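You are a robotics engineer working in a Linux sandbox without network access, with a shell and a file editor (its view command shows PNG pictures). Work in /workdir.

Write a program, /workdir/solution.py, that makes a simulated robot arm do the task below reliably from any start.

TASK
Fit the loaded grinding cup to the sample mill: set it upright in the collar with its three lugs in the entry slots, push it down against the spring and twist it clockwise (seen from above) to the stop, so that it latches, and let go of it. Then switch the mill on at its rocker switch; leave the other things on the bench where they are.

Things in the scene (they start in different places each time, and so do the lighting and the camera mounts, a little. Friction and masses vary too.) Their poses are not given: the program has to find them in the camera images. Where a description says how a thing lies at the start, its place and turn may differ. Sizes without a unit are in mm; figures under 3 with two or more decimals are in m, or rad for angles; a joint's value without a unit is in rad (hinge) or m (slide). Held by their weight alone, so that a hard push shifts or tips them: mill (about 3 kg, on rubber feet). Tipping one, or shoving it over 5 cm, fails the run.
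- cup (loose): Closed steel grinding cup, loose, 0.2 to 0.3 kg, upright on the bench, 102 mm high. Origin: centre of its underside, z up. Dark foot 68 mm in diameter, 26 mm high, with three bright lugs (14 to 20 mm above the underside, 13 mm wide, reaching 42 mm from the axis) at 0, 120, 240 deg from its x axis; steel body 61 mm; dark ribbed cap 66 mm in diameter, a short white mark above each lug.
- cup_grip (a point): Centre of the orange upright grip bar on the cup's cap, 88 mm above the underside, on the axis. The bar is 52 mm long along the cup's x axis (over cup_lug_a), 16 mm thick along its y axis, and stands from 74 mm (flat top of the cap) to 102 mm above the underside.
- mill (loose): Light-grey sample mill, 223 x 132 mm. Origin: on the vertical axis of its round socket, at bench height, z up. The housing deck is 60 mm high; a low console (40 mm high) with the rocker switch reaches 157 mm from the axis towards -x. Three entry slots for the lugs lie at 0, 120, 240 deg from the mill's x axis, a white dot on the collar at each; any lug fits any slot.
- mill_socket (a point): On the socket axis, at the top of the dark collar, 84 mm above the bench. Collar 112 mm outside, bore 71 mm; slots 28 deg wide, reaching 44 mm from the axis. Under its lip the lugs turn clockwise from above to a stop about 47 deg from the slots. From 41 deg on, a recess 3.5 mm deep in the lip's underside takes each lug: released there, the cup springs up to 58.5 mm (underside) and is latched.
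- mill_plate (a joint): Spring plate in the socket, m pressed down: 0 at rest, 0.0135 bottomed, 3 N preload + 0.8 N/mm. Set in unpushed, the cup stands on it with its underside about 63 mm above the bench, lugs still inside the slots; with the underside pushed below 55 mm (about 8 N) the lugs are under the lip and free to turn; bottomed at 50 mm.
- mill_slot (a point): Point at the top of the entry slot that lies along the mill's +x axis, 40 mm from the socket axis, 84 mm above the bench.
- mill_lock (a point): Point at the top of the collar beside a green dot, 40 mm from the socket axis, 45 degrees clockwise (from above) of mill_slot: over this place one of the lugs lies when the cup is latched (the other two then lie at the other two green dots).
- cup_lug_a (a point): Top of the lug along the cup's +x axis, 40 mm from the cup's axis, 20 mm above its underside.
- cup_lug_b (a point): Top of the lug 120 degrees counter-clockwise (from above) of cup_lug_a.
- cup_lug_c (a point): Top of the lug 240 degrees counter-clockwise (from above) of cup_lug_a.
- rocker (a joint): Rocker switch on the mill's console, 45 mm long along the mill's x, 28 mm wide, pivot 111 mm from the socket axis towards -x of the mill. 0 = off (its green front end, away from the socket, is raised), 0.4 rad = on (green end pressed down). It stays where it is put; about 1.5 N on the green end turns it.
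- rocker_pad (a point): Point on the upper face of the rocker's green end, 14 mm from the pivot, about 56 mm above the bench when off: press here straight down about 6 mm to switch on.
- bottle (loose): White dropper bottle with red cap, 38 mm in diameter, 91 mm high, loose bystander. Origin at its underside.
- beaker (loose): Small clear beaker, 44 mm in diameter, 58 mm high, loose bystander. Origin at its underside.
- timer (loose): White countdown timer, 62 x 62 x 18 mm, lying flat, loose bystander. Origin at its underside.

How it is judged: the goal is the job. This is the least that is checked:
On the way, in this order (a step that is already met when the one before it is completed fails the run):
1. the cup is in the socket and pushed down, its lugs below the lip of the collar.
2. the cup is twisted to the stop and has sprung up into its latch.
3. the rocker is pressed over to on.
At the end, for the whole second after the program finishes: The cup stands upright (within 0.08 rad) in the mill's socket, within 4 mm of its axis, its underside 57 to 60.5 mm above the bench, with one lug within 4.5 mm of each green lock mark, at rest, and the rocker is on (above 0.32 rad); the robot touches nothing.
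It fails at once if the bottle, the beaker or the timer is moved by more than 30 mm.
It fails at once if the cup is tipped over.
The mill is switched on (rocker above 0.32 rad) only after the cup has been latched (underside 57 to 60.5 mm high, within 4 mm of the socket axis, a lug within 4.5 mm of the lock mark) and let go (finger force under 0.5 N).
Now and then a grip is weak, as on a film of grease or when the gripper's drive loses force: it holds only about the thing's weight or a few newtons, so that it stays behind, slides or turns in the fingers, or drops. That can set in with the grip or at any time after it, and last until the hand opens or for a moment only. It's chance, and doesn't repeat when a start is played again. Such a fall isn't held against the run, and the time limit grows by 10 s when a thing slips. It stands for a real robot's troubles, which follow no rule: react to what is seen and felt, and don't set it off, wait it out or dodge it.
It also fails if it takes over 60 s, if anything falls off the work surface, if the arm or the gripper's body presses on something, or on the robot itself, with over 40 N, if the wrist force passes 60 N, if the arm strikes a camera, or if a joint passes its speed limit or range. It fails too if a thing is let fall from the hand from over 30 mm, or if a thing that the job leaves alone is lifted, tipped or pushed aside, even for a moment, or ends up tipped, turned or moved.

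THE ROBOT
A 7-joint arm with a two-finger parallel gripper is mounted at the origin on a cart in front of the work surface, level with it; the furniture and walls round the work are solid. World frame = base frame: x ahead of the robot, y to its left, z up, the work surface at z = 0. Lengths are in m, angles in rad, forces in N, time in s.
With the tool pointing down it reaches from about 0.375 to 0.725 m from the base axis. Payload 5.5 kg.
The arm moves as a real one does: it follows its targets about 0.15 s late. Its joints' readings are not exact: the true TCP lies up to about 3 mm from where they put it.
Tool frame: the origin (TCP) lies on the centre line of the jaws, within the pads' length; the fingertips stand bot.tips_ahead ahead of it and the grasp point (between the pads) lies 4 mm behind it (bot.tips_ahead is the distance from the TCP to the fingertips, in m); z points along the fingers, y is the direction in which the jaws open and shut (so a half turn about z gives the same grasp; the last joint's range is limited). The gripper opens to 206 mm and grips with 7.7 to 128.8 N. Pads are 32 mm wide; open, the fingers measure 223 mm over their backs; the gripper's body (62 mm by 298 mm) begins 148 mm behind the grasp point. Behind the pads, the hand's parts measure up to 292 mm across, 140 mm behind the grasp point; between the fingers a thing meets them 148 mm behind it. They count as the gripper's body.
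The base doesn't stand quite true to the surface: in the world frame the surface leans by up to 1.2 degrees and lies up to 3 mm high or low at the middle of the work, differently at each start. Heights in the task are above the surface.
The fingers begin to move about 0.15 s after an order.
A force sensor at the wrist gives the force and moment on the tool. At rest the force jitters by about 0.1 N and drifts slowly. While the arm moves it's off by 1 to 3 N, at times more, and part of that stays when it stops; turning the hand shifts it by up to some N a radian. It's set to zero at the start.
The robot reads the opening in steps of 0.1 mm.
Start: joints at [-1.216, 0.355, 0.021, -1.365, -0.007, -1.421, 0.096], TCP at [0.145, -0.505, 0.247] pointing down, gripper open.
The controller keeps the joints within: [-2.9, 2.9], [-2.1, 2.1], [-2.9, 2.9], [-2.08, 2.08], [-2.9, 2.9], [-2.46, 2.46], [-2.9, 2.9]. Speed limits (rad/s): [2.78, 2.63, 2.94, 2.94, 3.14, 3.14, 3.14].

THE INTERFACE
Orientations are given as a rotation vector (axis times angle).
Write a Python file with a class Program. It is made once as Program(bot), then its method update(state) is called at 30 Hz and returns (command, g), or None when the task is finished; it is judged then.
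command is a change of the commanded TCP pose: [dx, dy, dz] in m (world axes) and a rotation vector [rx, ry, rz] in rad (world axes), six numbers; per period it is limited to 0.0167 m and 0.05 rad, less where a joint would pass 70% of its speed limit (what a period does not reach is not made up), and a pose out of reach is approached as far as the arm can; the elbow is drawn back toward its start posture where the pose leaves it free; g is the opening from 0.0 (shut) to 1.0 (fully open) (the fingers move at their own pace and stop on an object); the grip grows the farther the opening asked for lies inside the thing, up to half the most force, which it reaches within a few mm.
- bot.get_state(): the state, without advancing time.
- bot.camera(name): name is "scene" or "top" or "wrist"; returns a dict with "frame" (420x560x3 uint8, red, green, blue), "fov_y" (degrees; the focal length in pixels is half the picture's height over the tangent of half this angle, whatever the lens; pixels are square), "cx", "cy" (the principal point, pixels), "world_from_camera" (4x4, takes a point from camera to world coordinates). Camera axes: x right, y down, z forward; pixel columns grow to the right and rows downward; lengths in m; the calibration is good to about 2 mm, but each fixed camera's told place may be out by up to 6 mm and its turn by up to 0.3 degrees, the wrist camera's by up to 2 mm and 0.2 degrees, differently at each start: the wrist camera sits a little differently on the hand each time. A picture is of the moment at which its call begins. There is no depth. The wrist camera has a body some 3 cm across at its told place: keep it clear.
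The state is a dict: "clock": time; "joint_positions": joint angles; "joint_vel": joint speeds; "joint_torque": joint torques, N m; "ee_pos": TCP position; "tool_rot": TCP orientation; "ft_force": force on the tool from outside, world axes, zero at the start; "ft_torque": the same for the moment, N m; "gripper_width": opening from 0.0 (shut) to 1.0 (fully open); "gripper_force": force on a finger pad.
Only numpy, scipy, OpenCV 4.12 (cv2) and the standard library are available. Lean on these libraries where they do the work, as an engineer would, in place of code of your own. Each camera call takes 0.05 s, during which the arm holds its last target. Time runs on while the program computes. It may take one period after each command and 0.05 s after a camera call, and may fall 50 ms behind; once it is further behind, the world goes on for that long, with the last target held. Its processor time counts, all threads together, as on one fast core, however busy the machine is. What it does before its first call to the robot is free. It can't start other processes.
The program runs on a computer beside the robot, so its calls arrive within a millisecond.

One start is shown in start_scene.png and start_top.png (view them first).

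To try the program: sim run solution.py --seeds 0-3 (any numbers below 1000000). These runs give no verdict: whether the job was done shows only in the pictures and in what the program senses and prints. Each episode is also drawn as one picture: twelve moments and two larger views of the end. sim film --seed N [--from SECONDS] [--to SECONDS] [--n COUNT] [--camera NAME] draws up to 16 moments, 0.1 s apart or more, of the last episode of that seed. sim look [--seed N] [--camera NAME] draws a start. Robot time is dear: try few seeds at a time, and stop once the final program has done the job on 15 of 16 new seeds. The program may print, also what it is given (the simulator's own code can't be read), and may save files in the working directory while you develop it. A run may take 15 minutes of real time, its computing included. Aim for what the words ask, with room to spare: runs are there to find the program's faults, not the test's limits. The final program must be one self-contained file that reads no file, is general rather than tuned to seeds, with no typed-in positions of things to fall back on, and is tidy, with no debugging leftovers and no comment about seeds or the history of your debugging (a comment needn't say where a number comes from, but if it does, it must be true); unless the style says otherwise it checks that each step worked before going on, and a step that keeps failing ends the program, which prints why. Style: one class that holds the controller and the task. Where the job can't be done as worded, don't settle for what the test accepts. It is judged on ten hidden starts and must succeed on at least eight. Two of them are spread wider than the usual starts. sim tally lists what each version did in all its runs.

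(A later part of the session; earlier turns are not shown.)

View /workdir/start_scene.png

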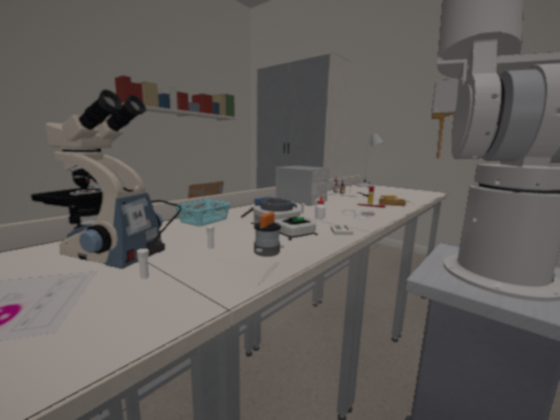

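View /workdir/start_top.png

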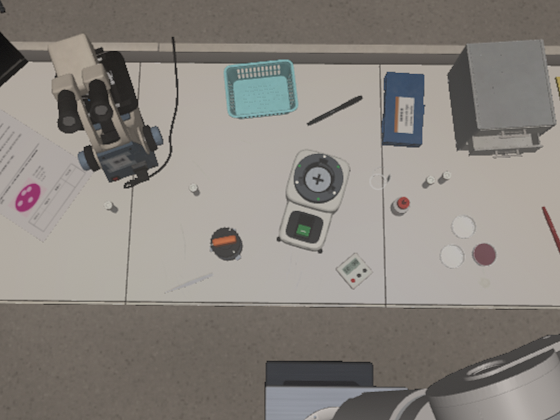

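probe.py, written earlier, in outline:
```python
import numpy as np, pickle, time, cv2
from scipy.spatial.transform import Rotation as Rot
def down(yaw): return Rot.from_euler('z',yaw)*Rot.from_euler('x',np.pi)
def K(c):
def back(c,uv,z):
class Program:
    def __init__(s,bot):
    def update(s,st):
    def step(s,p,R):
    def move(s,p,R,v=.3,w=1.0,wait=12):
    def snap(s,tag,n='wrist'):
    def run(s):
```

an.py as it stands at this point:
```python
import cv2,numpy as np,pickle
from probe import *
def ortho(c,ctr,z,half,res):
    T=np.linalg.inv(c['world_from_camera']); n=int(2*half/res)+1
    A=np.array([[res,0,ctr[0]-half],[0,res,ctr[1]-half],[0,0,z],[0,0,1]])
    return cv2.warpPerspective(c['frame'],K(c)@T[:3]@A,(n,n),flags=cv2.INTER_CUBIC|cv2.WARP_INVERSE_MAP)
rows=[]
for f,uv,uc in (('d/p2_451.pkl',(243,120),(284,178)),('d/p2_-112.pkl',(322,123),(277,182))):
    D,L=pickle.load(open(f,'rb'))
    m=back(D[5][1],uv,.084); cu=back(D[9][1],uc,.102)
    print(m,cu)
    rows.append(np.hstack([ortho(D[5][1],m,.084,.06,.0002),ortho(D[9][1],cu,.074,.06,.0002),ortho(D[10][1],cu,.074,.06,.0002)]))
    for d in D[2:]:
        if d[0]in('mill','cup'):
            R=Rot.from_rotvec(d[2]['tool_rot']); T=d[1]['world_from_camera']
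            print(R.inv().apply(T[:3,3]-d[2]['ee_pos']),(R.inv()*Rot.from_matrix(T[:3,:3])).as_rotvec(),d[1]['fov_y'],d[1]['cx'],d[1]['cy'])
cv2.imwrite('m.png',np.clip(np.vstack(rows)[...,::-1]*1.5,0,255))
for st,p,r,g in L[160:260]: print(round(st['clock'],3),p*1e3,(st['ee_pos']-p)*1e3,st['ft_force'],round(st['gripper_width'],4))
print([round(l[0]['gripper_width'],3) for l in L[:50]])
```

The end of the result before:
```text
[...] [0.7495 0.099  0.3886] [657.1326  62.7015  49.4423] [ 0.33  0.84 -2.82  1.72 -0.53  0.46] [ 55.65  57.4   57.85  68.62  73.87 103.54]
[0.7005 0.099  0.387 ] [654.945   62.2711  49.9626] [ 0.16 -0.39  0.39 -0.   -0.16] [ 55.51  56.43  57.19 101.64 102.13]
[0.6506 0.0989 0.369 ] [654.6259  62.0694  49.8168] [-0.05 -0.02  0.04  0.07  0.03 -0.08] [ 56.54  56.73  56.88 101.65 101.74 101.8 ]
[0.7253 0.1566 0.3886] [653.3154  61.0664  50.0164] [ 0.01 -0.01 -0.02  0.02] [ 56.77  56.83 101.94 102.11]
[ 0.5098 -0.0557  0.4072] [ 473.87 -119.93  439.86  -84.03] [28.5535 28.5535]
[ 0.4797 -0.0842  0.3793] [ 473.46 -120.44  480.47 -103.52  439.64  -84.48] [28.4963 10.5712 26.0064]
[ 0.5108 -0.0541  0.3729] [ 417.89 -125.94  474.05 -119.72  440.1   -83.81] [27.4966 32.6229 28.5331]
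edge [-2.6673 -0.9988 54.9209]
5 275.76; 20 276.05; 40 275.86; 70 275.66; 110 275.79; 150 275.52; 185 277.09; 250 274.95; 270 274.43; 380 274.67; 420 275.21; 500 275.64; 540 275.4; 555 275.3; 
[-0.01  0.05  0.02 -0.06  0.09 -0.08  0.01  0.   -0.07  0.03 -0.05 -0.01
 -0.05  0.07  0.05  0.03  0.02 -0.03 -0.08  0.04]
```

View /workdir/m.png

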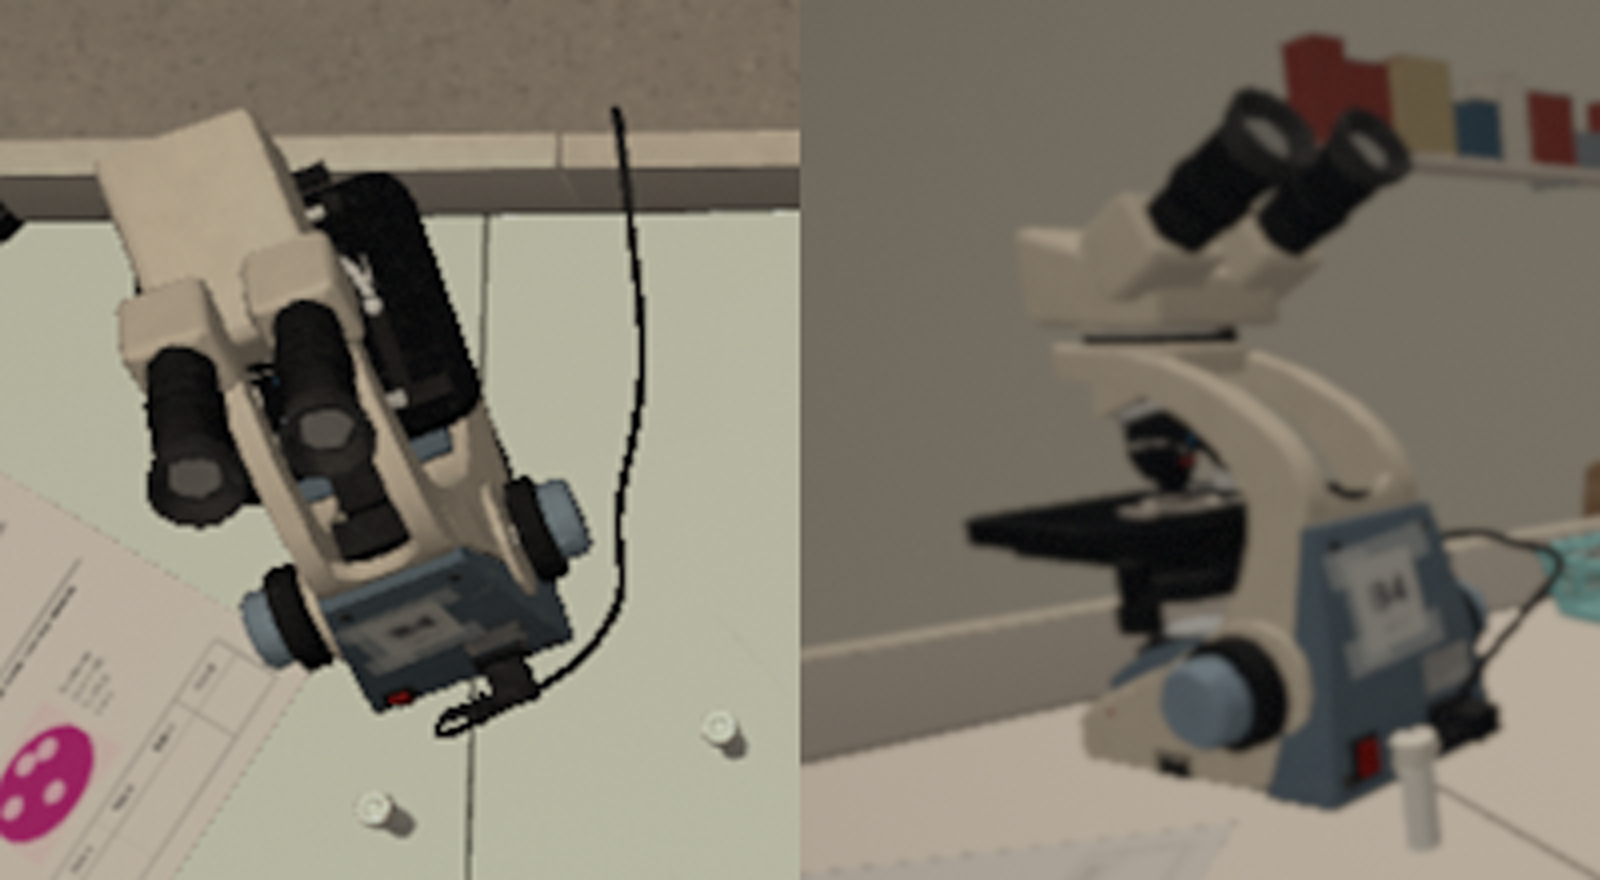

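```bash
cd /workdir; cat > an3.py <<'E'
from probe import *
D,L=pickle.load(open('d/p2_451.pkl','rb'))
P=[K(d[1])@np.linalg.inv(d[1]['world_from_camera'])[:3] for d in D[:2]]
for a,b in (((49,120),(116,105)),((82,107),(142,106)),((99,174),(142,262)),((115,137),(157,196)),((93,202),(153,255))):
    X=cv2.triangulatePoints(*P,np.array(a,float),np.array(b,float)).ravel(); print(X[:3]/X[3])
E
python3 an3.py
cat > probe2.py <<'E'
import numpy as np, pickle, time, cv2
E
sed -n '2,/def run/p' probe.py >> probe2.py
cat >> probe2.py <<'E'
        cup=np.array([.4115,.4465,0]); yaw=-.258; m=np.array([.5074,.2069,0]); my=np.radians(17.95)
        s.g=.22
        yield from s.move([.42,-.15,.25],down(-.4),wait=0)
        yield from s.move(cup+[0,0,.13],down(yaw),wait=20); s.snap('a')
        yield from s.move(cup+[0,0,.087],down(yaw),v=.1,wait=15); s.snap('a')
        s.g=0
        yield from s.move(s.p,s.R,wait=15); s.snap('a'); print(s.st)
        yield from s.move(cup+[0,0,.19],down(yaw),v=.2); s.snap('a')
        u=np.array([np.cos(my),np.sin(my),0])
        yield from s.move(m+[0,0,.19]-.04*u,down(my),wait=20); s.snap('a')
        yield from s.move(m+[0,0,.18],down(my),wait=30); s.snap('a'); print(s.st)
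        f0=s.st['ft_force'].copy()
        while s.p[2]>.13 and s.st['ft_force'][2]-f0[2]<18:
            yield s.step(s.p-[0,0,.0004],s.R)
        yield from s.move(s.p,s.R,wait=5); s.snap('a')
        if s.p[2]<.145:
            for i in range(150):
                if abs(s.st['ft_torque'][2])>.8: break
                yield s.step(s.p,Rot.from_euler('z',-.007)*s.R)
            yield from s.move(s.p,s.R,wait=5); s.snap('a')
            yield from s.move(s.p+[0,0,.007],s.R,v=.01,wait=5); s.snap('a')
            s.g=.3
            yield from s.move(s.p,s.R,wait=5); s.snap('a')
            yield from s.move(m+[0,0,.19]-.04*u,down(my),wait=10); s.snap('a')
        pickle.dump((s.D,s.log),open('d/p3.pkl','wb'))
E
sim run probe2.py --seeds 1
python3 -c "
import cv2,numpy as np,pickle
from probe import *
D,L=pickle.load(open('d/p3.pkl','rb'))
I=[cv2.resize(d[1]['frame'][110:320,175:385,::-1],None,fx=2.2,fy=2.2,interpolation=cv2.INTER_CUBIC) for d in D]
I+=[I[0]*0]*(12-len(I))
cv2.imwrite('m.png',cv2.convertScaleAbs(np.vstack([np.hstack(I[k:k+4]) for k in (0,4,8)]),alpha=1.4))
for st,p,r,g in L[::3]:
  if st['clock']>D[5][2]['clock']: print(round(st['clock'],2),(p*1e3).round(1),((st['ee_pos']-p)*1e3).round(1),(Rot.from_rotvec(st['tool_rot'])*Rot.from_rotvec(r).inv()).as_rotvec().round(3),st['ft_force'].round(1),st['ft_torque'].round(2),round(st['gripper_width']*206,1),round(st['gripper_force']))
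"
```

View /workdir/m.png

```text
[0.6485 0.5257 0.336 ]
[0.6702 0.4659 0.3406]
[0.6144 0.5276 0.0217]
[0.6671 0.4581 0.1466]
[0.5438 0.5296 0.0568]
seed 1: stopped at 20.40 s: the force at the wrist passed 60 N (20.4 s)
  peaks (forces smoothed over 0.04 s; joint_speed as a share of its limit): {'wrist_N': 60.03, 'joint_speed': 0.38}
  printed:
    2.23 err [-2.997  -3.4278  1.1718] [-0.0014 -0.0052 -0.0074] [ 1.9528  1.3479 -0.365 ] [-0.4686  0.1217  0.2575 -1.6541 -0.0318 -1.3645  0.2007]
    5.93 err [ 0.3541 -0.6658  0.4803] [-0.0006 -0.0015 -0.0003] [0.2066 0.7025 0.0415] [ 0.7213  0.5392  0.2923 -1.3959 -0.1593 -1.229   1.286 ]
    7.12 err [-0.6176 -1.3382  0.0815] [-0.0016 -0.0001  0.0001] [0.1223 1.2077 0.3882] [ 0.7816  0.5921  0.1966 -1.4314 -0.1219 -1.1312  1.2555]
    8.07 err [0.3616 0.0287 0.4032] [ 0.0007 -0.0016 -0.    ] [ 0.262   0.804  -1.9908] [ 0.809   0.6014  0.1537 -1.415  -0.0969 -1.131   1.2354]
    {'clock': 8.0667, 'joint_positions': array([ 0.809 ,  0.6014,  0.1537, -1.415 , -0.0969, -1.131 ,  1.2354]), 'joint_vel': array([ 0.0233,  0.0085, -0.04  ,  0.0126,  0.0215,  0.0005, -0.0182]), 'joint_torque': array([ 16.8275, -53.0767, -17.7774,  37.1718,   2.8661,   1.1099,
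            -0.503 ]), 'ee_pos': array([0.4119, 0.4465, 0.0874]), 'tool_rot': array([-3.1146,  0.4041, -0.0023]), 'ft_force': array([ 0.262 ,  0.804 , -1.9908]), 'ft_torque': array([-0.0079,  0.0299,  0.0125]), 'gripper_force': 64.15477395057678, 'gripper_width': 0.07673151750972762}
    9.28 err [-0.9243 -0.4774 -1.0975] [-0.0014  0.0014  0.001 ] [ 0.4775  0.8462 -2.1673] [ 0.8142  0.5318  0.1528 -1.2415 -0.0785 -1.3761  1.2185]
    11.27 err [ 0.3947 -1.2913  1.9832] [ 0.0014 -0.0032 -0.0019] [ 0.2872  1.0949 -2.2602] [ 0.4515  0.3368  0.0426 -1.5434 -0.0151 -1.2583  0.1849]
    12.72 err [ 0.9623 -2.2997  0.4301] [-0.0014 -0.0017 -0.0016] [-0.0807  1.1046 -1.6649] [ 0.4388  0.4298  0.0461 -1.4371 -0.0222 -1.2744  0.1754]
    {'clock': 12.7167, 'joint_positions': array([ 0.4388,  0.4298,  0.0461, -1.4371, -0.0222, -1.2744,  0.1754]), 'joint_vel': array([ 0.0199,  0.0004, -0.0106,  0.0042, -0.0008,  0.0004, -0.0041]), 'joint_torque': array([ 17.7873, -89.6829, -17.4298,  38.2748,  -0.3977,  -4.7126,
            -0.5178]), 'ee_pos': array([0.5084, 0.2046, 0.1804]), 'tool_rot': array([3.1019, 0.4874, 0.0023]), 'ft_force': array([-0.0807,  1.1046, -1.6649]), 'ft_torque': array([0.0013, 0.0194, 0.0225]), 'gripper_force': 64.15600776672363, 'gripper_width': 0.07673151750972762}
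    17.23 err [ 0.854  -0.2327  2.3949] [ 0.001  -0.0031 -0.    ] [-4.4895 -1.1515 31.4076] [ 0.4663  0.472   0.0083 -1.5039 -0.0047 -1.1625  0.1623]
seed 1 drawn, picture: /workdir/pics/film_4_1.png
1 run
Traceback (most recent call last):
  File "<string>", line 4, in <module>
    D,L=pickle.load(open('d/p3.pkl','rb'))
                    ~~~~^^^^^^^^^^^^^^^^^
FileNotFoundError: [Errno 2] No such file or directory: 'd/p3.pkl'
```

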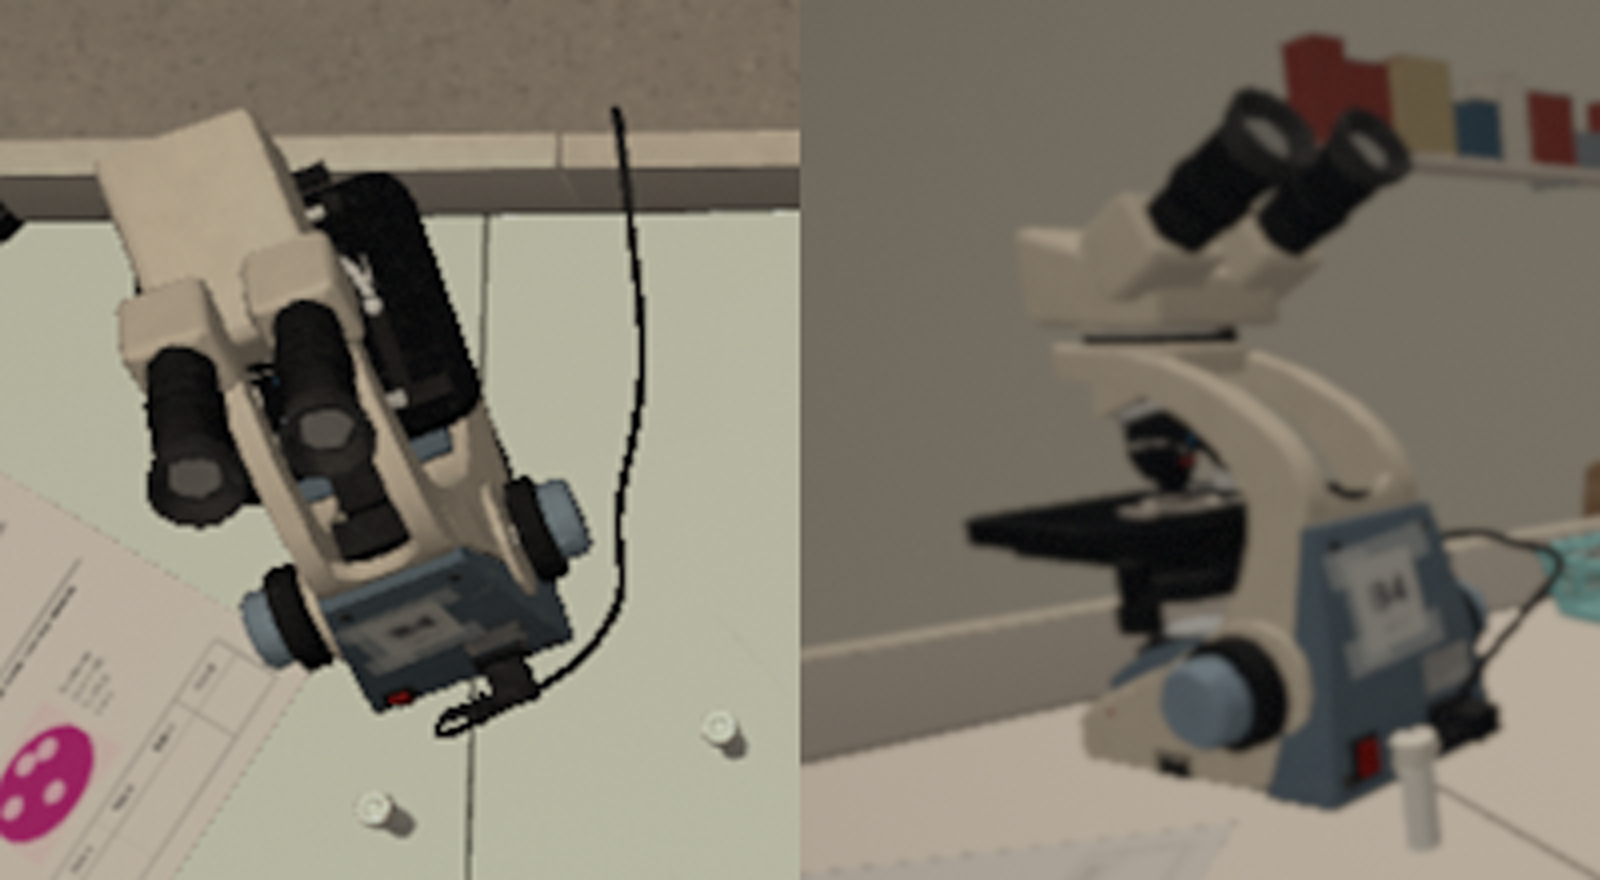

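```bash
cd /workdir; python3 - <<'E'
s=open('probe2.py').read()
a=s.index("        while s.p[2]>.13"); 
s=s[:a]+'''        def press(F,dyaw=0):
            f=s.st['ft_force']-f0
            d=np.r_[f[:2]*.00002,np.clip((f[2]-F)*.00006,-.0004,.0006)]
            return s.step(s.p+d,Rot.from_euler('z',dyaw)*s.R)
        for i in range(140): yield press(13)
        s.snap('a')
        if s.p[2]<.145:
            for i in range(150):
                if abs(s.st['ft_torque'][2])>.6: break
                yield press(13,-.007)
            for i in range(10): yield press(13,.001)
            s.snap('a')
            for i in range(45): yield press(1)
            s.snap('a')
            s.g=.3
            yield from s.move(s.p,s.R,wait=5); s.snap('a')
            yield from s.move(m+[0,0,.19],down(my),wait=0)
            yield from s.move(m+[0,0,.19]-.04*u,down(my),wait=10); s.snap('a')
        pickle.dump((s.D,s.log),open('d/p3.pkl','wb'))
'''
open('probe2.py','w').write(s)
E
sim run probe2.py --seeds 1 | grep -v '^  *[{-]' | cut -c1-150
python3 -c "
import cv2,numpy as np,pickle
from probe import *
D,L=pickle.load(open('d/p3.pkl','rb'))
I=[cv2.resize(d[1]['frame'][110:320,175:385,::-1],None,fx=2.2,fy=2.2,interpolation=cv2.INTER_CUBIC) for d in D]
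I+=[I[0]*0]*(12-len(I))
cv2.imwrite('m.png',cv2.convertScaleAbs(np.vstack([np.hstack(I[k:k+4]) for k in (0,4,8)]),alpha=1.4))
for st,p,r,g in L[::3]:
  if st['clock']>D[4][2]['clock']: print(round(st['clock'],2),(p*1e3).round(1),((st['ee_pos']-p)*1e3).round(1),(Rot.from_rotvec(st['tool_rot'])*Rot.from_rotvec(r).inv()).as_rotvec().round(3),st['ft_force'].round(1),st['ft_torque'].round(2),round(st['gripper_width']*206,1),round(st['gripper_force']))
"
```

View /workdir/m.png

```text
seed 1: ran (27.62 s)
  peaks (forces smoothed over 0.04 s; joint_speed as a share of its limit): {'wrist_N': 25.41, 'joint_speed': 0.38}
  printed:
    2.23 err [-2.997  -3.4278  1.1718] [-0.0014 -0.0052 -0.0074] [ 1.9528  1.3479 -0.365 ] [-0.4686  0.1217  0.2575 -1.6541 -0.0318 -1.3645  0.2007]
    5.93 err [ 0.3541 -0.6658  0.4803] [-0.0006 -0.0015 -0.0003] [0.2066 0.7025 0.0415] [ 0.7213  0.5392  0.2923 -1.3959 -0.1593 -1.229   1.286 ]
    7.12 err [-0.6176 -1.3382  0.0815] [-0.0016 -0.0001  0.0001] [0.1223 1.2077 0.3882] [ 0.7816  0.5921  0.1966 -1.4314 -0.1219 -1.1312  1.2555]
    8.07 err [0.3616 0.0287 0.4032] [ 0.0007 -0.0016 -0.    ] [ 0.262   0.804  -1.9908] [ 0.809   0.6014  0.1537 -1.415  -0.0969 -1.131   1.2354]
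    9.28 err [-0.9243 -0.4774 -1.0975] [-0.0014  0.0014  0.001 ] [ 0.4775  0.8462 -2.1673] [ 0.8142  0.5318  0.1528 -1.2415 -0.0785 -1.3761  1.2185]
    11.27 err [ 0.3947 -1.2913  1.9832] [ 0.0014 -0.0032 -0.0019] [ 0.2872  1.0949 -2.2602] [ 0.4515  0.3368  0.0426 -1.5434 -0.0151 -1.2583  0.1849]
    12.72 err [ 0.9623 -2.2997  0.4301] [-0.0014 -0.0017 -0.0016] [-0.0807  1.1046 -1.6649] [ 0.4388  0.4298  0.0461 -1.4371 -0.0222 -1.2744  0.1754]
    24.18 err [ 0.1588 -0.5792  0.429 ] [-0.0007 -0.0009 -0.0006] [0.2927 0.6016 0.2276] [ 0.4902  0.4814 -0.0354 -1.4792  0.0167 -1.1808  1.0118]
    25.53 err [ 0.2945 -0.2547 -3.2831] [ 0.0016 -0.0026 -0.0384] [ 0.3523  0.788  -0.3352] [ 0.3848  0.4055  0.1277 -1.4515 -0.0523 -1.2849  0.242 ]
    26.27 err [-0.2377 -1.0091  1.4651] [-0.0002 -0.002   0.0006] [ 0.3246  1.1353 -0.2227] [ 0.4267  0.3293  0.0787 -1.5537 -0.028  -1.258   0.1959]
seed 1 drawn, picture: /workdir/pics/film_5_1.png
1 run
11.35 [470.1 194.8 189.8] [-0.8 -1.3  1.7] [ 0.001 -0.002 -0.001] [ 0.4  1.5 -2.2] [-0.01  0.04  0.02] 15.8 64
11.45 [479.2 197.8 187.4] [-10.3  -4.2   2.6] [-0.  0. -0.] [-1.   0.3 -2.2] [-0.08  0.2   0.02] 15.8 64
11.55 [493.1 202.3 183.8] [-19.1  -6.    3.9] [-0.     0.001  0.001] [-2.5  0.1 -1.5] [-0.08  0.34  0.02] 15.8 64
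11.65 [504.6 206.  180.7] [-16.6  -3.5   4.5] [ 0.004 -0.004 -0.001] [ 0.   0.1 -1.8] [-0.03 -0.    0.01] 15.8 64
11.75 [507.4 206.9 180. ] [-6.   0.9  2.2] [ 0.006 -0.005 -0.001] [ 2.   1.6 -2.2] [ 0.09 -0.19  0.02] 15.8 64
11.85 [507.4 206.9 180. ] [ 0.2  2.  -0.4] [ 0.004 -0.003 -0.   ] [ 1.5  1.6 -2.1] [ 0.08 -0.2   0.01] 15.8 64
11.95 [507.4 206.9 180. ] [-0.1  0.8 -1. ] [ 0.002  0.    -0.   ] [ 0.3  0.6 -2.1] [-0.05  0.04  0.02] 15.8 64
12.05 [507.4 206.9 180. ] [-0.5  0.4 -1. ] [0.001 0.001 0.   ] [ 0.2  1.  -2.3] [-0.    0.05  0.02] 15.8 64
12.15 [507.4 206.9 180. ] [-0.7  0.3 -1. ] [0.001 0.001 0.001] [ 0.2  1.1 -2.3] [-0.    0.03  0.02] 15.8 64
12.25 [507.4 206.9 180. ] [-0.8  0.2 -1. ] [0.    0.002 0.001] [ 0.3  1.1 -2.2] [-0.01  0.02  0.01] 15.8 64
12.35 [507.4 206.9 180. ] [-0.9  0.1 -1. ] [0.    0.002 0.002] [ 0.4  1.2 -2.2] [0.03 0.03 0.02] 15.8 64
12.45 [507.4 206.9 180. ] [-0.5 -1.1 -0.8] [-0.001  0.001 -0.   ] [ 0.1  1.1 -1.9] [-0.01  0.04  0.02] 15.8 64
12.55 [507.4 206.9 180. ] [ 0.4 -2.4 -0.3] [-0.001  0.    -0.002] [ 0.5  0.9 -1.6] [-0.05  0.01  0.01] 15.8 64
12.65 [507.4 206.9 180. ] [ 0.9 -2.6  0.2] [-0.001 -0.001 -0.002] [ 0.3  1.2 -1.8] [-0.02  0.02  0.02] 15.8 64
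12.8 [507.4 206.9 179.6] [ 0.9 -1.9  1. ] [-0.002 -0.002 -0.   ] [ 0.   1.3 -2. ] [0.01 0.04 0.03] 15.8 64
12.9 [507.4 206.9 178.4] [ 0.7 -1.6  2.2] [-0.002 -0.002  0.001] [ 0.3  1.5 -2. ] [0.02 0.04 0.02] 15.8 64
13.0 [507.4 206.9 177.2] [ 0.3 -1.2  3.4] [-0.001 -0.002  0.001] [ 0.1  1.  -1.9] [0.02 0.04 0.02] 15.8 64
13.1 [507.4 206.9 176. ] [ 0.  -1.   4.6] [-0.001 -0.002  0.   ] [-0.6  0.9 -2.1] [-0.06  0.15  0.03] 15.8 64
13.2 [507.4 206.9 174.8] [ 1.5 -0.1  5.6] [ 0.002 -0.005  0.   ] [ 0.3  1.2 -1.3] [ 0.02 -0.01  0.02] 15.8 64
13.3 [507.5 207.  173.6] [ 1.3 -0.   5.1] [ 0.002 -0.005  0.   ] [ 0.6  1.6 -1.7] [-0.01  0.02  0.02] 15.8 64
13.4 [507.5 207.  172.4] [ 0.3 -0.4  3.6] [ 0.001 -0.003  0.   ] [ 0.1  0.9 -2.2] [-0.01  0.05  0.02] 15.8 64
13.5 [507.5 207.  171.2] [-0.  -0.5  2.6] [ 0.    -0.001  0.   ] [-0.   1.3 -2.1] [-0.01  0.04  0.03] 15.8 64
13.6 [507.5 207.  170. ] [ 0.1 -0.5  2.3] [ 0.    -0.001  0.   ] [ 0.2  1.  -2.2] [-0.01  0.03  0.02] 15.8 64
13.7 [507.6 207.  168.8] [ 0.1 -0.4  2.2] [ 0.    -0.001 -0.   ] [ 0.2  1.1 -2.4] [-0.01  0.03  0.02] 15.8 64
13.8 [507.6 207.  167.6] [ 0.1 -0.4  2.2] [ 0.    -0.001 -0.   ] [ 0.4  1.  -2.4] [-0.01  0.04  0.03] 15.8 64
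13.9 [507.6 207.  166.4] [ 0.1 -0.4  2.1] [ 0.    -0.001 -0.   ] [ 0.3  1.3 -2.3] [-0.    0.03  0.02] 15.8 64
14.0 [507.6 207.  165.2] [ 0.1 -0.4  2.1] [ 0.    -0.001 -0.   ] [ 0.2  1.1 -2.2] [-0.01  0.03  0.03] 15.8 64
14.1 [507.6 207.  164. ] [ 0.1 -0.4  2.1] [ 0.    -0.001 -0.   ] [ 0.2  1.2 -1.5] [-0.07  0.01  0.02] 15.8 64
14.2 [507.7 207.  162.8] [ 0.2 -0.5  2.1] [ 0.    -0.001 -0.   ] [ 0.8  0.7 -1.4] [-0.19 -0.1   0.02] 15.8 64
14.3 [507.7 207.  161.6] [ 0.1 -0.5  2.1] [ 0.    -0.001 -0.   ] [ 0.6  0.5 -1.6] [-0.24 -0.12  0.02] 15.8 64
14.4 [507.8 206.9 160.4] [ 0.1 -0.5  2.1] [ 0.    -0.001 -0.   ] [ 0.5  0.5 -1.5] [-0.28 -0.12  0.02] 15.8 64
14.5 [507.8 206.9 159.2] [ 0.1 -0.4  2.1] [ 0.    -0.001 -0.   ] [ 0.3  0.7 -2.1] [-0.29 -0.11  0.01] 15.8 64
14.6 [507.8 206.8 158. ] [ 0.1 -0.4  2.1] [ 0.    -0.001 -0.   ] [ 0.7  0.6 -1.9] [-0.3  -0.1   0.03] 15.8 64
14.7 [507.8 206.8 156.8] [ 0.  -0.4  2. ] [ 0.    -0.001 -0.   ] [ 0.8  0.4 -1.7] [-0.3  -0.09  0.02] 15.8 64
14.8 [507.9 206.8 155.6] [ 0.  -0.3  2. ] [ 0.    -0.001 -0.   ] [ 0.6  0.4 -1.8] [-0.28 -0.07  0.02] 15.8 64
14.9 [507.9 206.7 154.4] [ 0.  -0.3  2. ] [ 0.    -0.001 -0.   ] [ 0.4  0.5 -1.8] [-0.23 -0.05  0.03] 15.8 64
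15.0 [507.9 206.7 153.2] [ 0.  -0.3  2. ] [ 0.    -0.001  0.   ] [ 0.5  0.5 -1.6] [-0.17 -0.04  0.01] 15.8 64
15.1 [508.  206.7 152. ] [ 0.  -0.3  2. ] [ 0.    -0.001  0.   ] [ 0.2  0.4 -1.8] [-0.11 -0.02  0.02] 15.8 64
15.2 [508.  206.6 150.8] [ 0.  -0.2  2. ] [ 0.    -0.001  0.   ] [ 0.1  0.7 -2.4] [-0.05  0.01  0.03] 15.8 64
15.3 [508.  206.6 149.6] [ 0.  -0.3  2. ] [ 0.    -0.001  0.   ] [-0.   1.3 -2.5] [-0.02  0.03  0.02] 15.8 64
15.4 [508.  206.6 148.4] [ 0.  -0.3  2. ] [ 0.    -0.001  0.   ] [ 0.4  1.1 -2.1] [-0.    0.03  0.02] 15.8 64
15.5 [508.  206.6 147.2] [ 0.1 -0.3  2.1] [ 0.    -0.001  0.   ] [-0.1  1.   0.4] [0.05 0.2  0.03] 15.8 64
15.6 [508.  206.6 146. ] [ 0.2 -0.3  2.2] [ 0.    -0.001 -0.   ] [-0.5  0.8  1.5] [0.02 0.25 0.03] 15.8 64
15.7 [508.  206.6 144.8] [ 0.3 -0.3  2.3] [ 0.    -0.001 -0.   ] [-0.7  0.6  2.1] [0.05 0.29 0.03] 15.8 64
15.8 [508.  206.6 143.6] [ 0.3 -0.3  2.2] [ 0.    -0.001 -0.   ] [-0.5  1.   3.1] [0.07 0.28 0.04] 15.8 64
15.9 [507.9 206.6 142.4] [ 0.3 -0.3  2.2] [ 0.    -0.001 -0.   ] [-0.6  1.   4.1] [0.09 0.29 0.04] 15.8 64
16.0 [507.9 206.6 141.2] [ 0.3 -0.3  2.2] [ 0.    -0.001 -0.   ] [-0.6  0.6  5.4] [0.09 0.3  0.02] 15.8 64
16.1 [507.8 206.6 140.2] [ 0.3 -0.3  2.1] [ 0.    -0.001 -0.   ] [-0.9  0.6  6.2] [0.11 0.31 0.04] 15.8 64
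16.2 [507.8 206.5 139.3] [ 0.4 -0.3  1.9] [ 0.    -0.001 -0.   ] [-1.1  0.9  7.1] [0.13 0.34 0.03] 15.8 64
16.3 [507.7 206.5 138.6] [ 0.4 -0.3  1.7] [ 0.    -0.001 -0.   ] [-0.8  1.1  7.8] [0.14 0.37 0.03] 15.8 64
16.4 [507.7 206.5 138. ] [ 0.4 -0.3  1.6] [ 0.    -0.002 -0.   ] [-0.8  0.8  8.3] [0.13 0.39 0.03] 15.8 64
16.5 [507.6 206.5 137.5] [ 0.5 -0.3  1.5] [ 0.    -0.002 -0.   ] [-0.9  0.7  8.8] [0.13 0.4  0.03] 15.8 64
16.6 [507.6 206.5 137. ] [ 0.5 -0.3  1.4] [ 0.    -0.002 -0.   ] [-0.9  0.8  9.2] [0.14 0.43 0.04] 15.8 64
16.7 [507.5 206.5 136.7] [ 0.5 -0.3  1.3] [ 0.001 -0.002 -0.   ] [-1.   0.9  9.7] [0.14 0.42 0.02] 15.8 64
16.8 [507.5 206.4 136.4] [ 0.6 -0.3  1.3] [ 0.001 -0.002 -0.   ] [-0.9  0.8  9.9] [0.16 0.4  0.03] 15.8 64
16.9 [507.4 206.4 136.1] [ 0.6 -0.3  1.2] [ 0.001 -0.002 -0.   ] [-0.8  0.8 10.1] [0.15 0.39 0.04] 15.8 64
17.0 [507.4 206.4 135.9] [ 0.6 -0.3  1.2] [ 0.001 -0.002 -0.   ] [-0.9  0.9 10.5] [0.17 0.38 0.03] 15.8 64
17.1 [507.4 206.4 135.8] [ 0.7 -0.3  1.1] [ 0.001 -0.002 -0.   ] [-0.8  0.9 10.5] [0.18 0.35 0.03] 15.8 64
17.2 [507.3 206.4 135.6] [ 0.7 -0.3  1.1] [ 0.001 -0.002 -0.   ] [-0.7  0.9 10.5] [0.19 0.35 0.03] 15.8 64
17.3 [507.3 206.4 135.5] [ 0.7 -0.3  1.1] [ 0.001 -0.002 -0.   ] [-0.7  1.  10.7] [0.18 0.32 0.02] 15.8 64
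17.4 [507.2 206.4 135.4] [ 0.8 -0.3  1.1] [ 0.001 -0.002 -0.   ] [-0.6  0.9 10.9] [0.19 0.31 0.02] 15.8 64
17.55 [507.2 206.4 135.3] [ 0.8 -0.2  1.1] [ 0.001 -0.002  0.014] [-0.4  0.9 10.9] [0.19 0.24 0.03] 15.8 64
17.65 [507.2 206.3 135.2] [ 0.6 -0.3  1. ] [ 0.001 -0.002  0.026] [ 0.1  1.1 11. ] [ 0.32 -0.    0.03] 15.8 64
17.75 [507.2 206.4 135.2] [ 0.3 -0.5  0.7] [ 0.001 -0.002  0.03 ] [ 0.9  2.2 16.3] [ 0.6  -0.24  0.04] 15.8 64
17.85 [507.3 206.5 136.7] [-0.1 -0.9 -1. ] [ 0.    -0.002  0.031] [ 2.6  3.3 26.3] [ 1.08 -0.68  0.06] 15.8 64
17.95 [507.5 206.6 138.2] [-0.3 -1.  -2.2] [ 0.    -0.002  0.032] [-0.2  0.8 11.1] [0.12 0.16 0.08] 15.8 64
18.05 [507.4 206.5 138.1] [ 0.2 -0.6 -1.8] [ 0.001 -0.003  0.032] [-1.5  0.3 10.7] [-0.14  0.76  0.06] 15.8 64
18.15 [507.3 206.5 138. ] [ 0.5 -0.4 -1.2] [ 0.001 -0.003  0.032] [-0.9  0.5 10.5] [0.02 0.55 0.06] 15.8 64
18.25 [507.3 206.4 137.8] [ 0.6 -0.3 -1. ] [ 0.001 -0.004  0.032] [-0.3  0.6 10.8] [0.15 0.37 0.06] 15.8 64
18.35 [507.3 206.4 137.7] [ 0.5 -0.3 -1. ] [ 0.001 -0.004  0.032] [ 0.   1.1 10.6] [0.25 0.21 0.05] 15.8 64
18.45 [507.3 206.4 137.6] [ 0.5 -0.4 -0.9] [ 0.001 -0.003  0.032] [-0.5  1.2 10.6] [0.27 0.21 0.05] 15.8 64
18.55 [507.3 206.4 137.5] [ 0.4 -0.4 -0.9] [ 0.001 -0.003  0.032] [-0.4  1.1 10.9] [0.29 0.18 0.05] 15.8 64
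18.65 [507.3 206.4 137.4] [ 0.4 -0.4 -0.9] [ 0.001 -0.003  0.032] [-0.   1.2 10.5] [0.29 0.16 0.04] 15.8 64
18.75 [507.3 206.4 137.3] [ 0.3 -0.4 -0.9] [ 0.001 -0.003  0.032] [ 0.1  0.9 11.1] [0.29 0.13 0.05] 15.8 64
18.85 [507.3 206.4 137.2] [ 0.3 -0.5 -0.9] [ 0.001 -0.003  0.032] [ 0.3  1.3 11. ] [0.28 0.11 0.05] 15.8 64
18.95 [507.3 206.4 137.1] [ 0.3 -0.5 -1. ] [ 0.001 -0.003  0.032] [ 0.3  0.8 10.7] [0.24 0.1  0.07] 15.8 64
19.05 [507.3 206.4 137. ] [ 0.3 -0.5 -1. ] [ 0.001 -0.003  0.032] [ 0.1  0.9 10.8] [0.22 0.09 0.06] 15.8 64
19.15 [507.3 206.4 137. ] [ 0.3 -0.5 -0.9] [ 0.001 -0.003  0.032] [ 0.1  0.4 10.5] [0.21 0.06 0.06] 15.8 64
19.25 [507.3 206.3 136.9] [ 0.3 -0.5 -0.9] [ 0.001 -0.003  0.032] [ 0.7  0.8 11.4] [0.22 0.01 0.06] 15.8 64
19.35 [507.4 206.3 136.8] [ 0.3 -0.5 -0.9] [ 0.001 -0.003  0.032] [ 0.4  1.  10.8] [0.23 0.02 0.06] 15.8 64
19.45 [507.4 206.3 136.8] [ 0.3 -0.5 -1. ] [ 0.001 -0.003  0.032] [ 0.1  0.6 12.4] [0.21 0.12 0.06] 15.8 64
19.55 [507.4 206.3 137. ] [ 0.4 -0.5 -1.1] [ 0.001 -0.003  0.032] [-0.   0.7 11.2] [0.15 0.14 0.06] 15.8 64
19.65 [507.4 206.3 137. ] [ 0.5 -0.5 -1.1] [ 0.001 -0.004  0.032] [-0.4  0.8 11.2] [0.14 0.12 0.06] 15.8 64
19.75 [507.4 206.2 136.9] [ 0.6 -0.4 -1. ] [ 0.001 -0.004  0.032] [-0.1  0.4 11.1] [0.14 0.06 0.05] 15.8 64
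19.85 [507.4 206.2 136.9] [ 0.7 -0.4 -1. ] [ 0.001 -0.004  0.032] [ 0.3  0.7 10.9] [0.14 0.   0.06] 15.8 64
19.95 [507.4 206.2 136.8] [ 0.7 -0.4 -1. ] [ 0.001 -0.004  0.032] [ 0.4  0.9 11.2] [ 0.13 -0.02  0.06] 15.8 64
20.05 [507.4 206.2 136.8] [ 0.7 -0.4 -0.9] [ 0.001 -0.004  0.032] [ 0.1  0.9 11.1] [ 0.12 -0.03  0.06] 15.8 64
20.15 [507.5 206.1 136.9] [ 0.8 -0.4 -1. ] [ 0.001 -0.004  0.032] [-0.   1.  12.2] [0.09 0.04 0.08] 15.8 64
20.25 [507.5 206.1 137. ] [ 0.9 -0.4 -1.1] [ 0.001 -0.004  0.032] [ 0.4  1.  11.1] [0.03 0.02 0.06] 15.8 64
20.35 [507.5 206.1 136.9] [ 0.9 -0.4 -1. ] [ 0.001 -0.004  0.032] [ 0.4  0.7 10.9] [-0.01  0.06  0.07] 15.8 64
20.45 [507.5 206.1 136.8] [ 1.  -0.4 -0.9] [ 0.001 -0.005  0.032] [ 0.8  0.9 10.5] [0.   0.   0.06] 15.8 64
20.55 [507.6 206.1 136.7] [ 1.  -0.4 -0.9] [ 0.001 -0.005  0.032] [ 0.5  0.6 12.4] [0.01 0.   0.07] 15.8 64
20.65 [507.6 206.  136.9] [ 1.1 -0.3 -1.1] [ 0.001 -0.005  0.032] [ 0.1  0.4 12.2] [-0.04  0.09  0.06] 15.8 64
20.75 [507.6 206.  137. ] [ 1.  -0.3 -1.1] [ 0.001 -0.005  0.032] [ 0.7  0.8 11. ] [ 0.03 -0.19  0.06] 15.8 64
20.85 [507.7 206.  137. ] [ 1.  -0.4 -1. ] [ 0.001 -0.005  0.032] [ 0.5  0.5 11. ] [ 0.   -0.08  0.06] 15.8 64
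20.95 [507.7 205.9 136.9] [ 1.  -0.4 -0.9] [ 0.001 -0.005  0.032] [ 0.5  0.6 10.8] [-0.02 -0.08  0.07] 15.8 64
21.05 [507.7 205.9 136.9] [ 0.9 -0.4 -0.9] [ 0.001 -0.004  0.032] [ 0.7  0.8 11.1] [-0.02 -0.09  0.04] 15.8 64
21.15 [507.8 205.9 136.8] [ 0.9 -0.4 -0.9] [ 0.    -0.004  0.032] [ 0.6  0.7 10.6] [-0.04 -0.06  0.06] 15.8 64
21.25 [507.8 205.9 136.8] [ 0.9 -0.4 -1. ] [ 0.    -0.004  0.032] [ 0.2  0.5 12.1] [-0.08  0.04  0.06] 15.8 64
21.35 [507.8 205.8 136.9] [ 1.  -0.4 -1.1] [ 0.    -0.005  0.032] [ 0.1  0.7 11.8] [-0.13  0.05  0.06] 15.8 64
21.45 [507.8 205.8 137. ] [ 1.1 -0.4 -1.1] [ 0.    -0.005  0.032] [ 0.8  0.5 11.3] [-0.14 -0.03  0.06] 15.8 64
21.55 [507.9 205.8 136.9] [ 1.  -0.5 -1. ] [ 0.    -0.005  0.032] [ 0.8  0.5 10.9] [-0.31 -0.19  0.1 ] 15.8 64
21.65 [507.9 205.7 136.8] [ 0.9 -0.7 -0.9] [-0.    -0.004  0.033] [ 0.8 -0.5 11.1] [-0.54 -0.12  0.53] 15.8 64
21.75 [508.  205.6 136.9] [ 0.9 -0.7 -1. ] [-0.    -0.004  0.021] [ 0.4 -0.6 12.4] [-0.47 -0.13  1.45] 15.8 65
21.85 [508.  205.5 137.1] [ 0.9 -0.6 -1.2] [-0.    -0.004  0.01 ] [ 0.9 -0.6 12.2] [-0.56 -0.27  1.81] 15.9 65
21.95 [508.1 205.4 137.2] [ 0.9 -0.5 -1.3] [-0.    -0.004  0.004] [ 0.9 -0.4 12. ] [-0.53 -0.31  1.89] 15.9 65
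22.1 [508.2 205.3 137.9] [ 0.7  0.1 -2.1] [-0.    -0.004  0.004] [ 3.2 -6.6 18.3] [-2.52 -1.04  1.81] 15.9 65
22.2 [508.4 204.8 139.7] [ 0.4  0.4 -4. ] [-0.001 -0.003  0.005] [ 4.9 -4.8 25.5] [-1.88 -1.64  1.77] 15.9 65
22.3 [508.7 204.5 141.5] [-0.   0.7 -5.7] [-0.001 -0.002  0.006] [ 7.3 -3.5 14.1] [-1.44 -2.47  1.75] 15.8 65
22.4 [509.2 204.3 142.7] [-0.8  0.9 -6.5] [-0.001 -0.001  0.006] [ 7.3 -2.9 -4.8] [-1.36 -2.66  1.45] 15.8 64
22.5 [509.6 204.  142.1] [-1.7  1.  -5.4] [-0.001  0.001  0.005] [ 6.3 -2.  -4.8] [-0.9  -2.5   1.19] 15.8 64
22.6 [510.  203.9 141.6] [-1.9  1.1 -4.8] [-0.001  0.002  0.005] [ 4.7 -0.8  0.4] [-0.64 -1.9   1.2 ] 15.8 64
22.7 [510.3 203.8 142. ] [-2.1  1.  -5.2] [-0.001  0.003  0.004] [ 5.2  0.8 -4.6] [ 0.07 -2.16  1.26] 15.8 64
22.8 [510.6 203.8 141.3] [-2.3  1.  -3.2] [-0.001  0.003  0.004] [ 3.2  1.5 -4.7] [ 0.12 -1.38  1.27] 15.8 64
22.9 [510.7 203.8 140.5] [-2.1  0.8 -1.1] [-0.     0.003  0.003] [-0.1  2.3 -5.8] [ 0.41 -0.03  1.3 ] 15.8 64
23.0 [510.6 203.9 139.7] [-1.6  0.4  0.2] [0.    0.002 0.001] [-4.3  2.5 -4.9] [0.43 1.45 1.08] 15.8 64
23.1 [510.3 204.  139. ] [-0.9  0.2  1.1] [ 0.     0.002 -0.   ] [-6.7  2.3 -4. ] [0.28 2.25 0.94] 15.8 64
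23.2 [509.9 204.  138.5] [-0.3  0.2  1.7] [ 0.     0.002 -0.001] [-7.4  0.9 -2.9] [-0.22  2.6   0.9 ] 15.8 64
23.3 [509.5 204.  138.3] [-0.1  0.   1.8] [-0.     0.002 -0.   ] [-2.7  3.1 -0.1] [0.57 0.98 0.93] 15.8 64
23.4 [509.4 204.2 138.5] [-0.1 -0.1  1.7] [-0.     0.001 -0.   ] [-3.2  2.9  2.5] [0.59 1.12 0.93] 15.8 64
23.5 [509.2 204.3 139.5] [ 0.1 -0.2  0.5] [-0.  0. -0.] [-2.8  3.5  6.7] [0.78 1.01 0.91] 15.8 64
23.65 [509.1 204.4 140.1] [ 0.  -0.3  0.3] [-0. -0. -0.] [-2.6  2.4 -3.7] [0.36 0.82 0.91] 15.8 64
23.75 [509.1 204.4 140.1] [-0.  -0.3  0.4] [-0. -0. -0.] [-1.5  3.2 -3.9] [0.63 0.5  0.93] 15.8 64
23.85 [509.1 204.4 140.1] [ 0.4 -0.8  0.7] [-0.001 -0.001 -0.003] [0.5 0.4 0.3] [-0.01  0.01  0.03] 28.0 0
23.95 [509.1 204.4 140.1] [ 0.6 -1.1  0.9] [-0.001 -0.001 -0.003] [0.6 0.9 0.2] [ 0.   -0.    0.02] 51.7 0
24.05 [509.1 204.4 140.1] [ 0.2 -0.9  0.6] [-0.001 -0.001 -0.002] [ 0.1  0.5 -0.1] [-0.02  0.06  0.02] 60.6 0
24.15 [509.1 204.4 140.1] [ 0.2 -0.6  0.5] [-0.001 -0.001 -0.001] [ 0.4  0.6 -0. ] [0.   0.01 0.01] 61.6 0
24.3 [509.1 204.4 140.5] [ 0.1 -0.5  0.1] [-0.001 -0.001 -0.007] [0.5 0.5 0.2] [0.02 0.03 0.02] 61.8 0
24.4 [509.  204.5 142.4] [ 0.4 -0.5 -1.5] [-0.001 -0.001 -0.034] [ 0.3  0.4 -0.4] [-0.01  0.03  0.  ] 61.8 0
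24.5 [508.9 204.7 145.6] [ 1.6 -0.1 -3.5] [ 0.001 -0.004 -0.062] [ 1.2  0.3 -0.3] [-0.02  0.03  0.01] 61.8 0
24.6 [508.8 204.9 149.8] [ 2.5  0.5 -5.4] [ 0.002 -0.006 -0.089] [ 0.3  0.7 -0.3] [ 0.02 -0.02  0.01] 61.8 0
24.7 [508.6 205.1 154.8] [ 1.6  0.  -7.1] [ 0.001 -0.004 -0.111] [ 0.5  1.6 -0.4] [-0.    0.02  0.01] 61.8 0
24.8 [508.4 205.4 160.3] [ 0.5 -0.6 -8.7] [ 0.001 -0.002 -0.126] [ 0.9  1.  -0.8] [-0.    0.01  0.02] 61.8 0
24.9 [508.2 205.7 166. ] [-0.4 -1.  -9.7] [-0.    -0.001 -0.135] [ 0.8  0.7 -1.1] [-0.01  0.04  0.01] 61.8 0
25.0 [508.  206.  171.7] [-0.2 -1.  -9.7] [ 0.    -0.001 -0.137] [ 1.2  0.4 -0.4] [-0.01  0.02  0.02] 61.8 0
25.1 [507.8 206.3 177.1] [ 0.1 -0.8 -9.2] [ 0.001 -0.002 -0.133] [1.4 0.7 0.7] [-0.01  0.03  0.02] 61.8 0
25.2 [507.7 206.5 181.8] [ 0.2 -0.7 -8.5] [ 0.001 -0.002 -0.122] [0.8 0.9 0.1] [-0.01  0.03  0.02] 61.8 0
25.3 [507.5 206.7 185.8] [ 0.2 -0.6 -7.4] [ 0.001 -0.002 -0.105] [0.6 1.2 0.5] [-0.01  0.01  0.02] 61.8 0
25.4 [507.5 206.8 188.5] [ 0.2 -0.5 -5.9] [ 0.001 -0.002 -0.081] [0.1 1.  0.6] [-0.01  0.02  0.02] 61.8 0
25.5 [507.4 206.9 189.9] [ 0.3 -0.3 -4. ] [ 0.002 -0.003 -0.05 ] [ 0.2  1.  -0.4] [-0.01  0.02  0.03] 61.8 0
25.6 [504.6 206.  190. ] [ 3.   0.7 -2.1] [ 0.002 -0.003 -0.02 ] [0.5 1.4 0.2] [ 0.03 -0.    0.02] 61.8 0
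25.7 [493.1 202.3 190. ] [14.1  4.1 -0.4] [ 0.002 -0.004 -0.006] [ 2.3  1.9 -0.6] [ 0.09 -0.13  0.03] 61.8 0
25.8 [479.2 197.8 190. ] [20.8  4.2  1.4] [-0.002 -0.003 -0.001] [1.1 1.3 0.3] [ 0.01 -0.12  0.03] 61.8 0
25.9 [470.1 194.8 190. ] [15.9  1.5  1. ] [-0.004 -0.001 -0.002] [ 0.8  1.5 -0.5] [-0.02  0.04  0.02] 61.8 0
26.0 [469.3 194.6 190. ] [ 3.9 -2.6  0.8] [-0.005  0.001 -0.001] [-2.   0.4  0.3] [-0.11  0.23  0.02] 61.8 0
26.1 [469.3 194.6 190. ] [-0.1 -2.4  1.4] [-0.003 -0.     0.   ] [-0.5  0.7 -0. ] [-0.05  0.15  0.02] 61.8 0
26.2 [469.3 194.6 190. ] [ 0.  -1.2  1.4] [-0.001 -0.002  0.001] [ 0.3  1.4 -0. ] [0.01 0.01 0.02] 61.8 0
```

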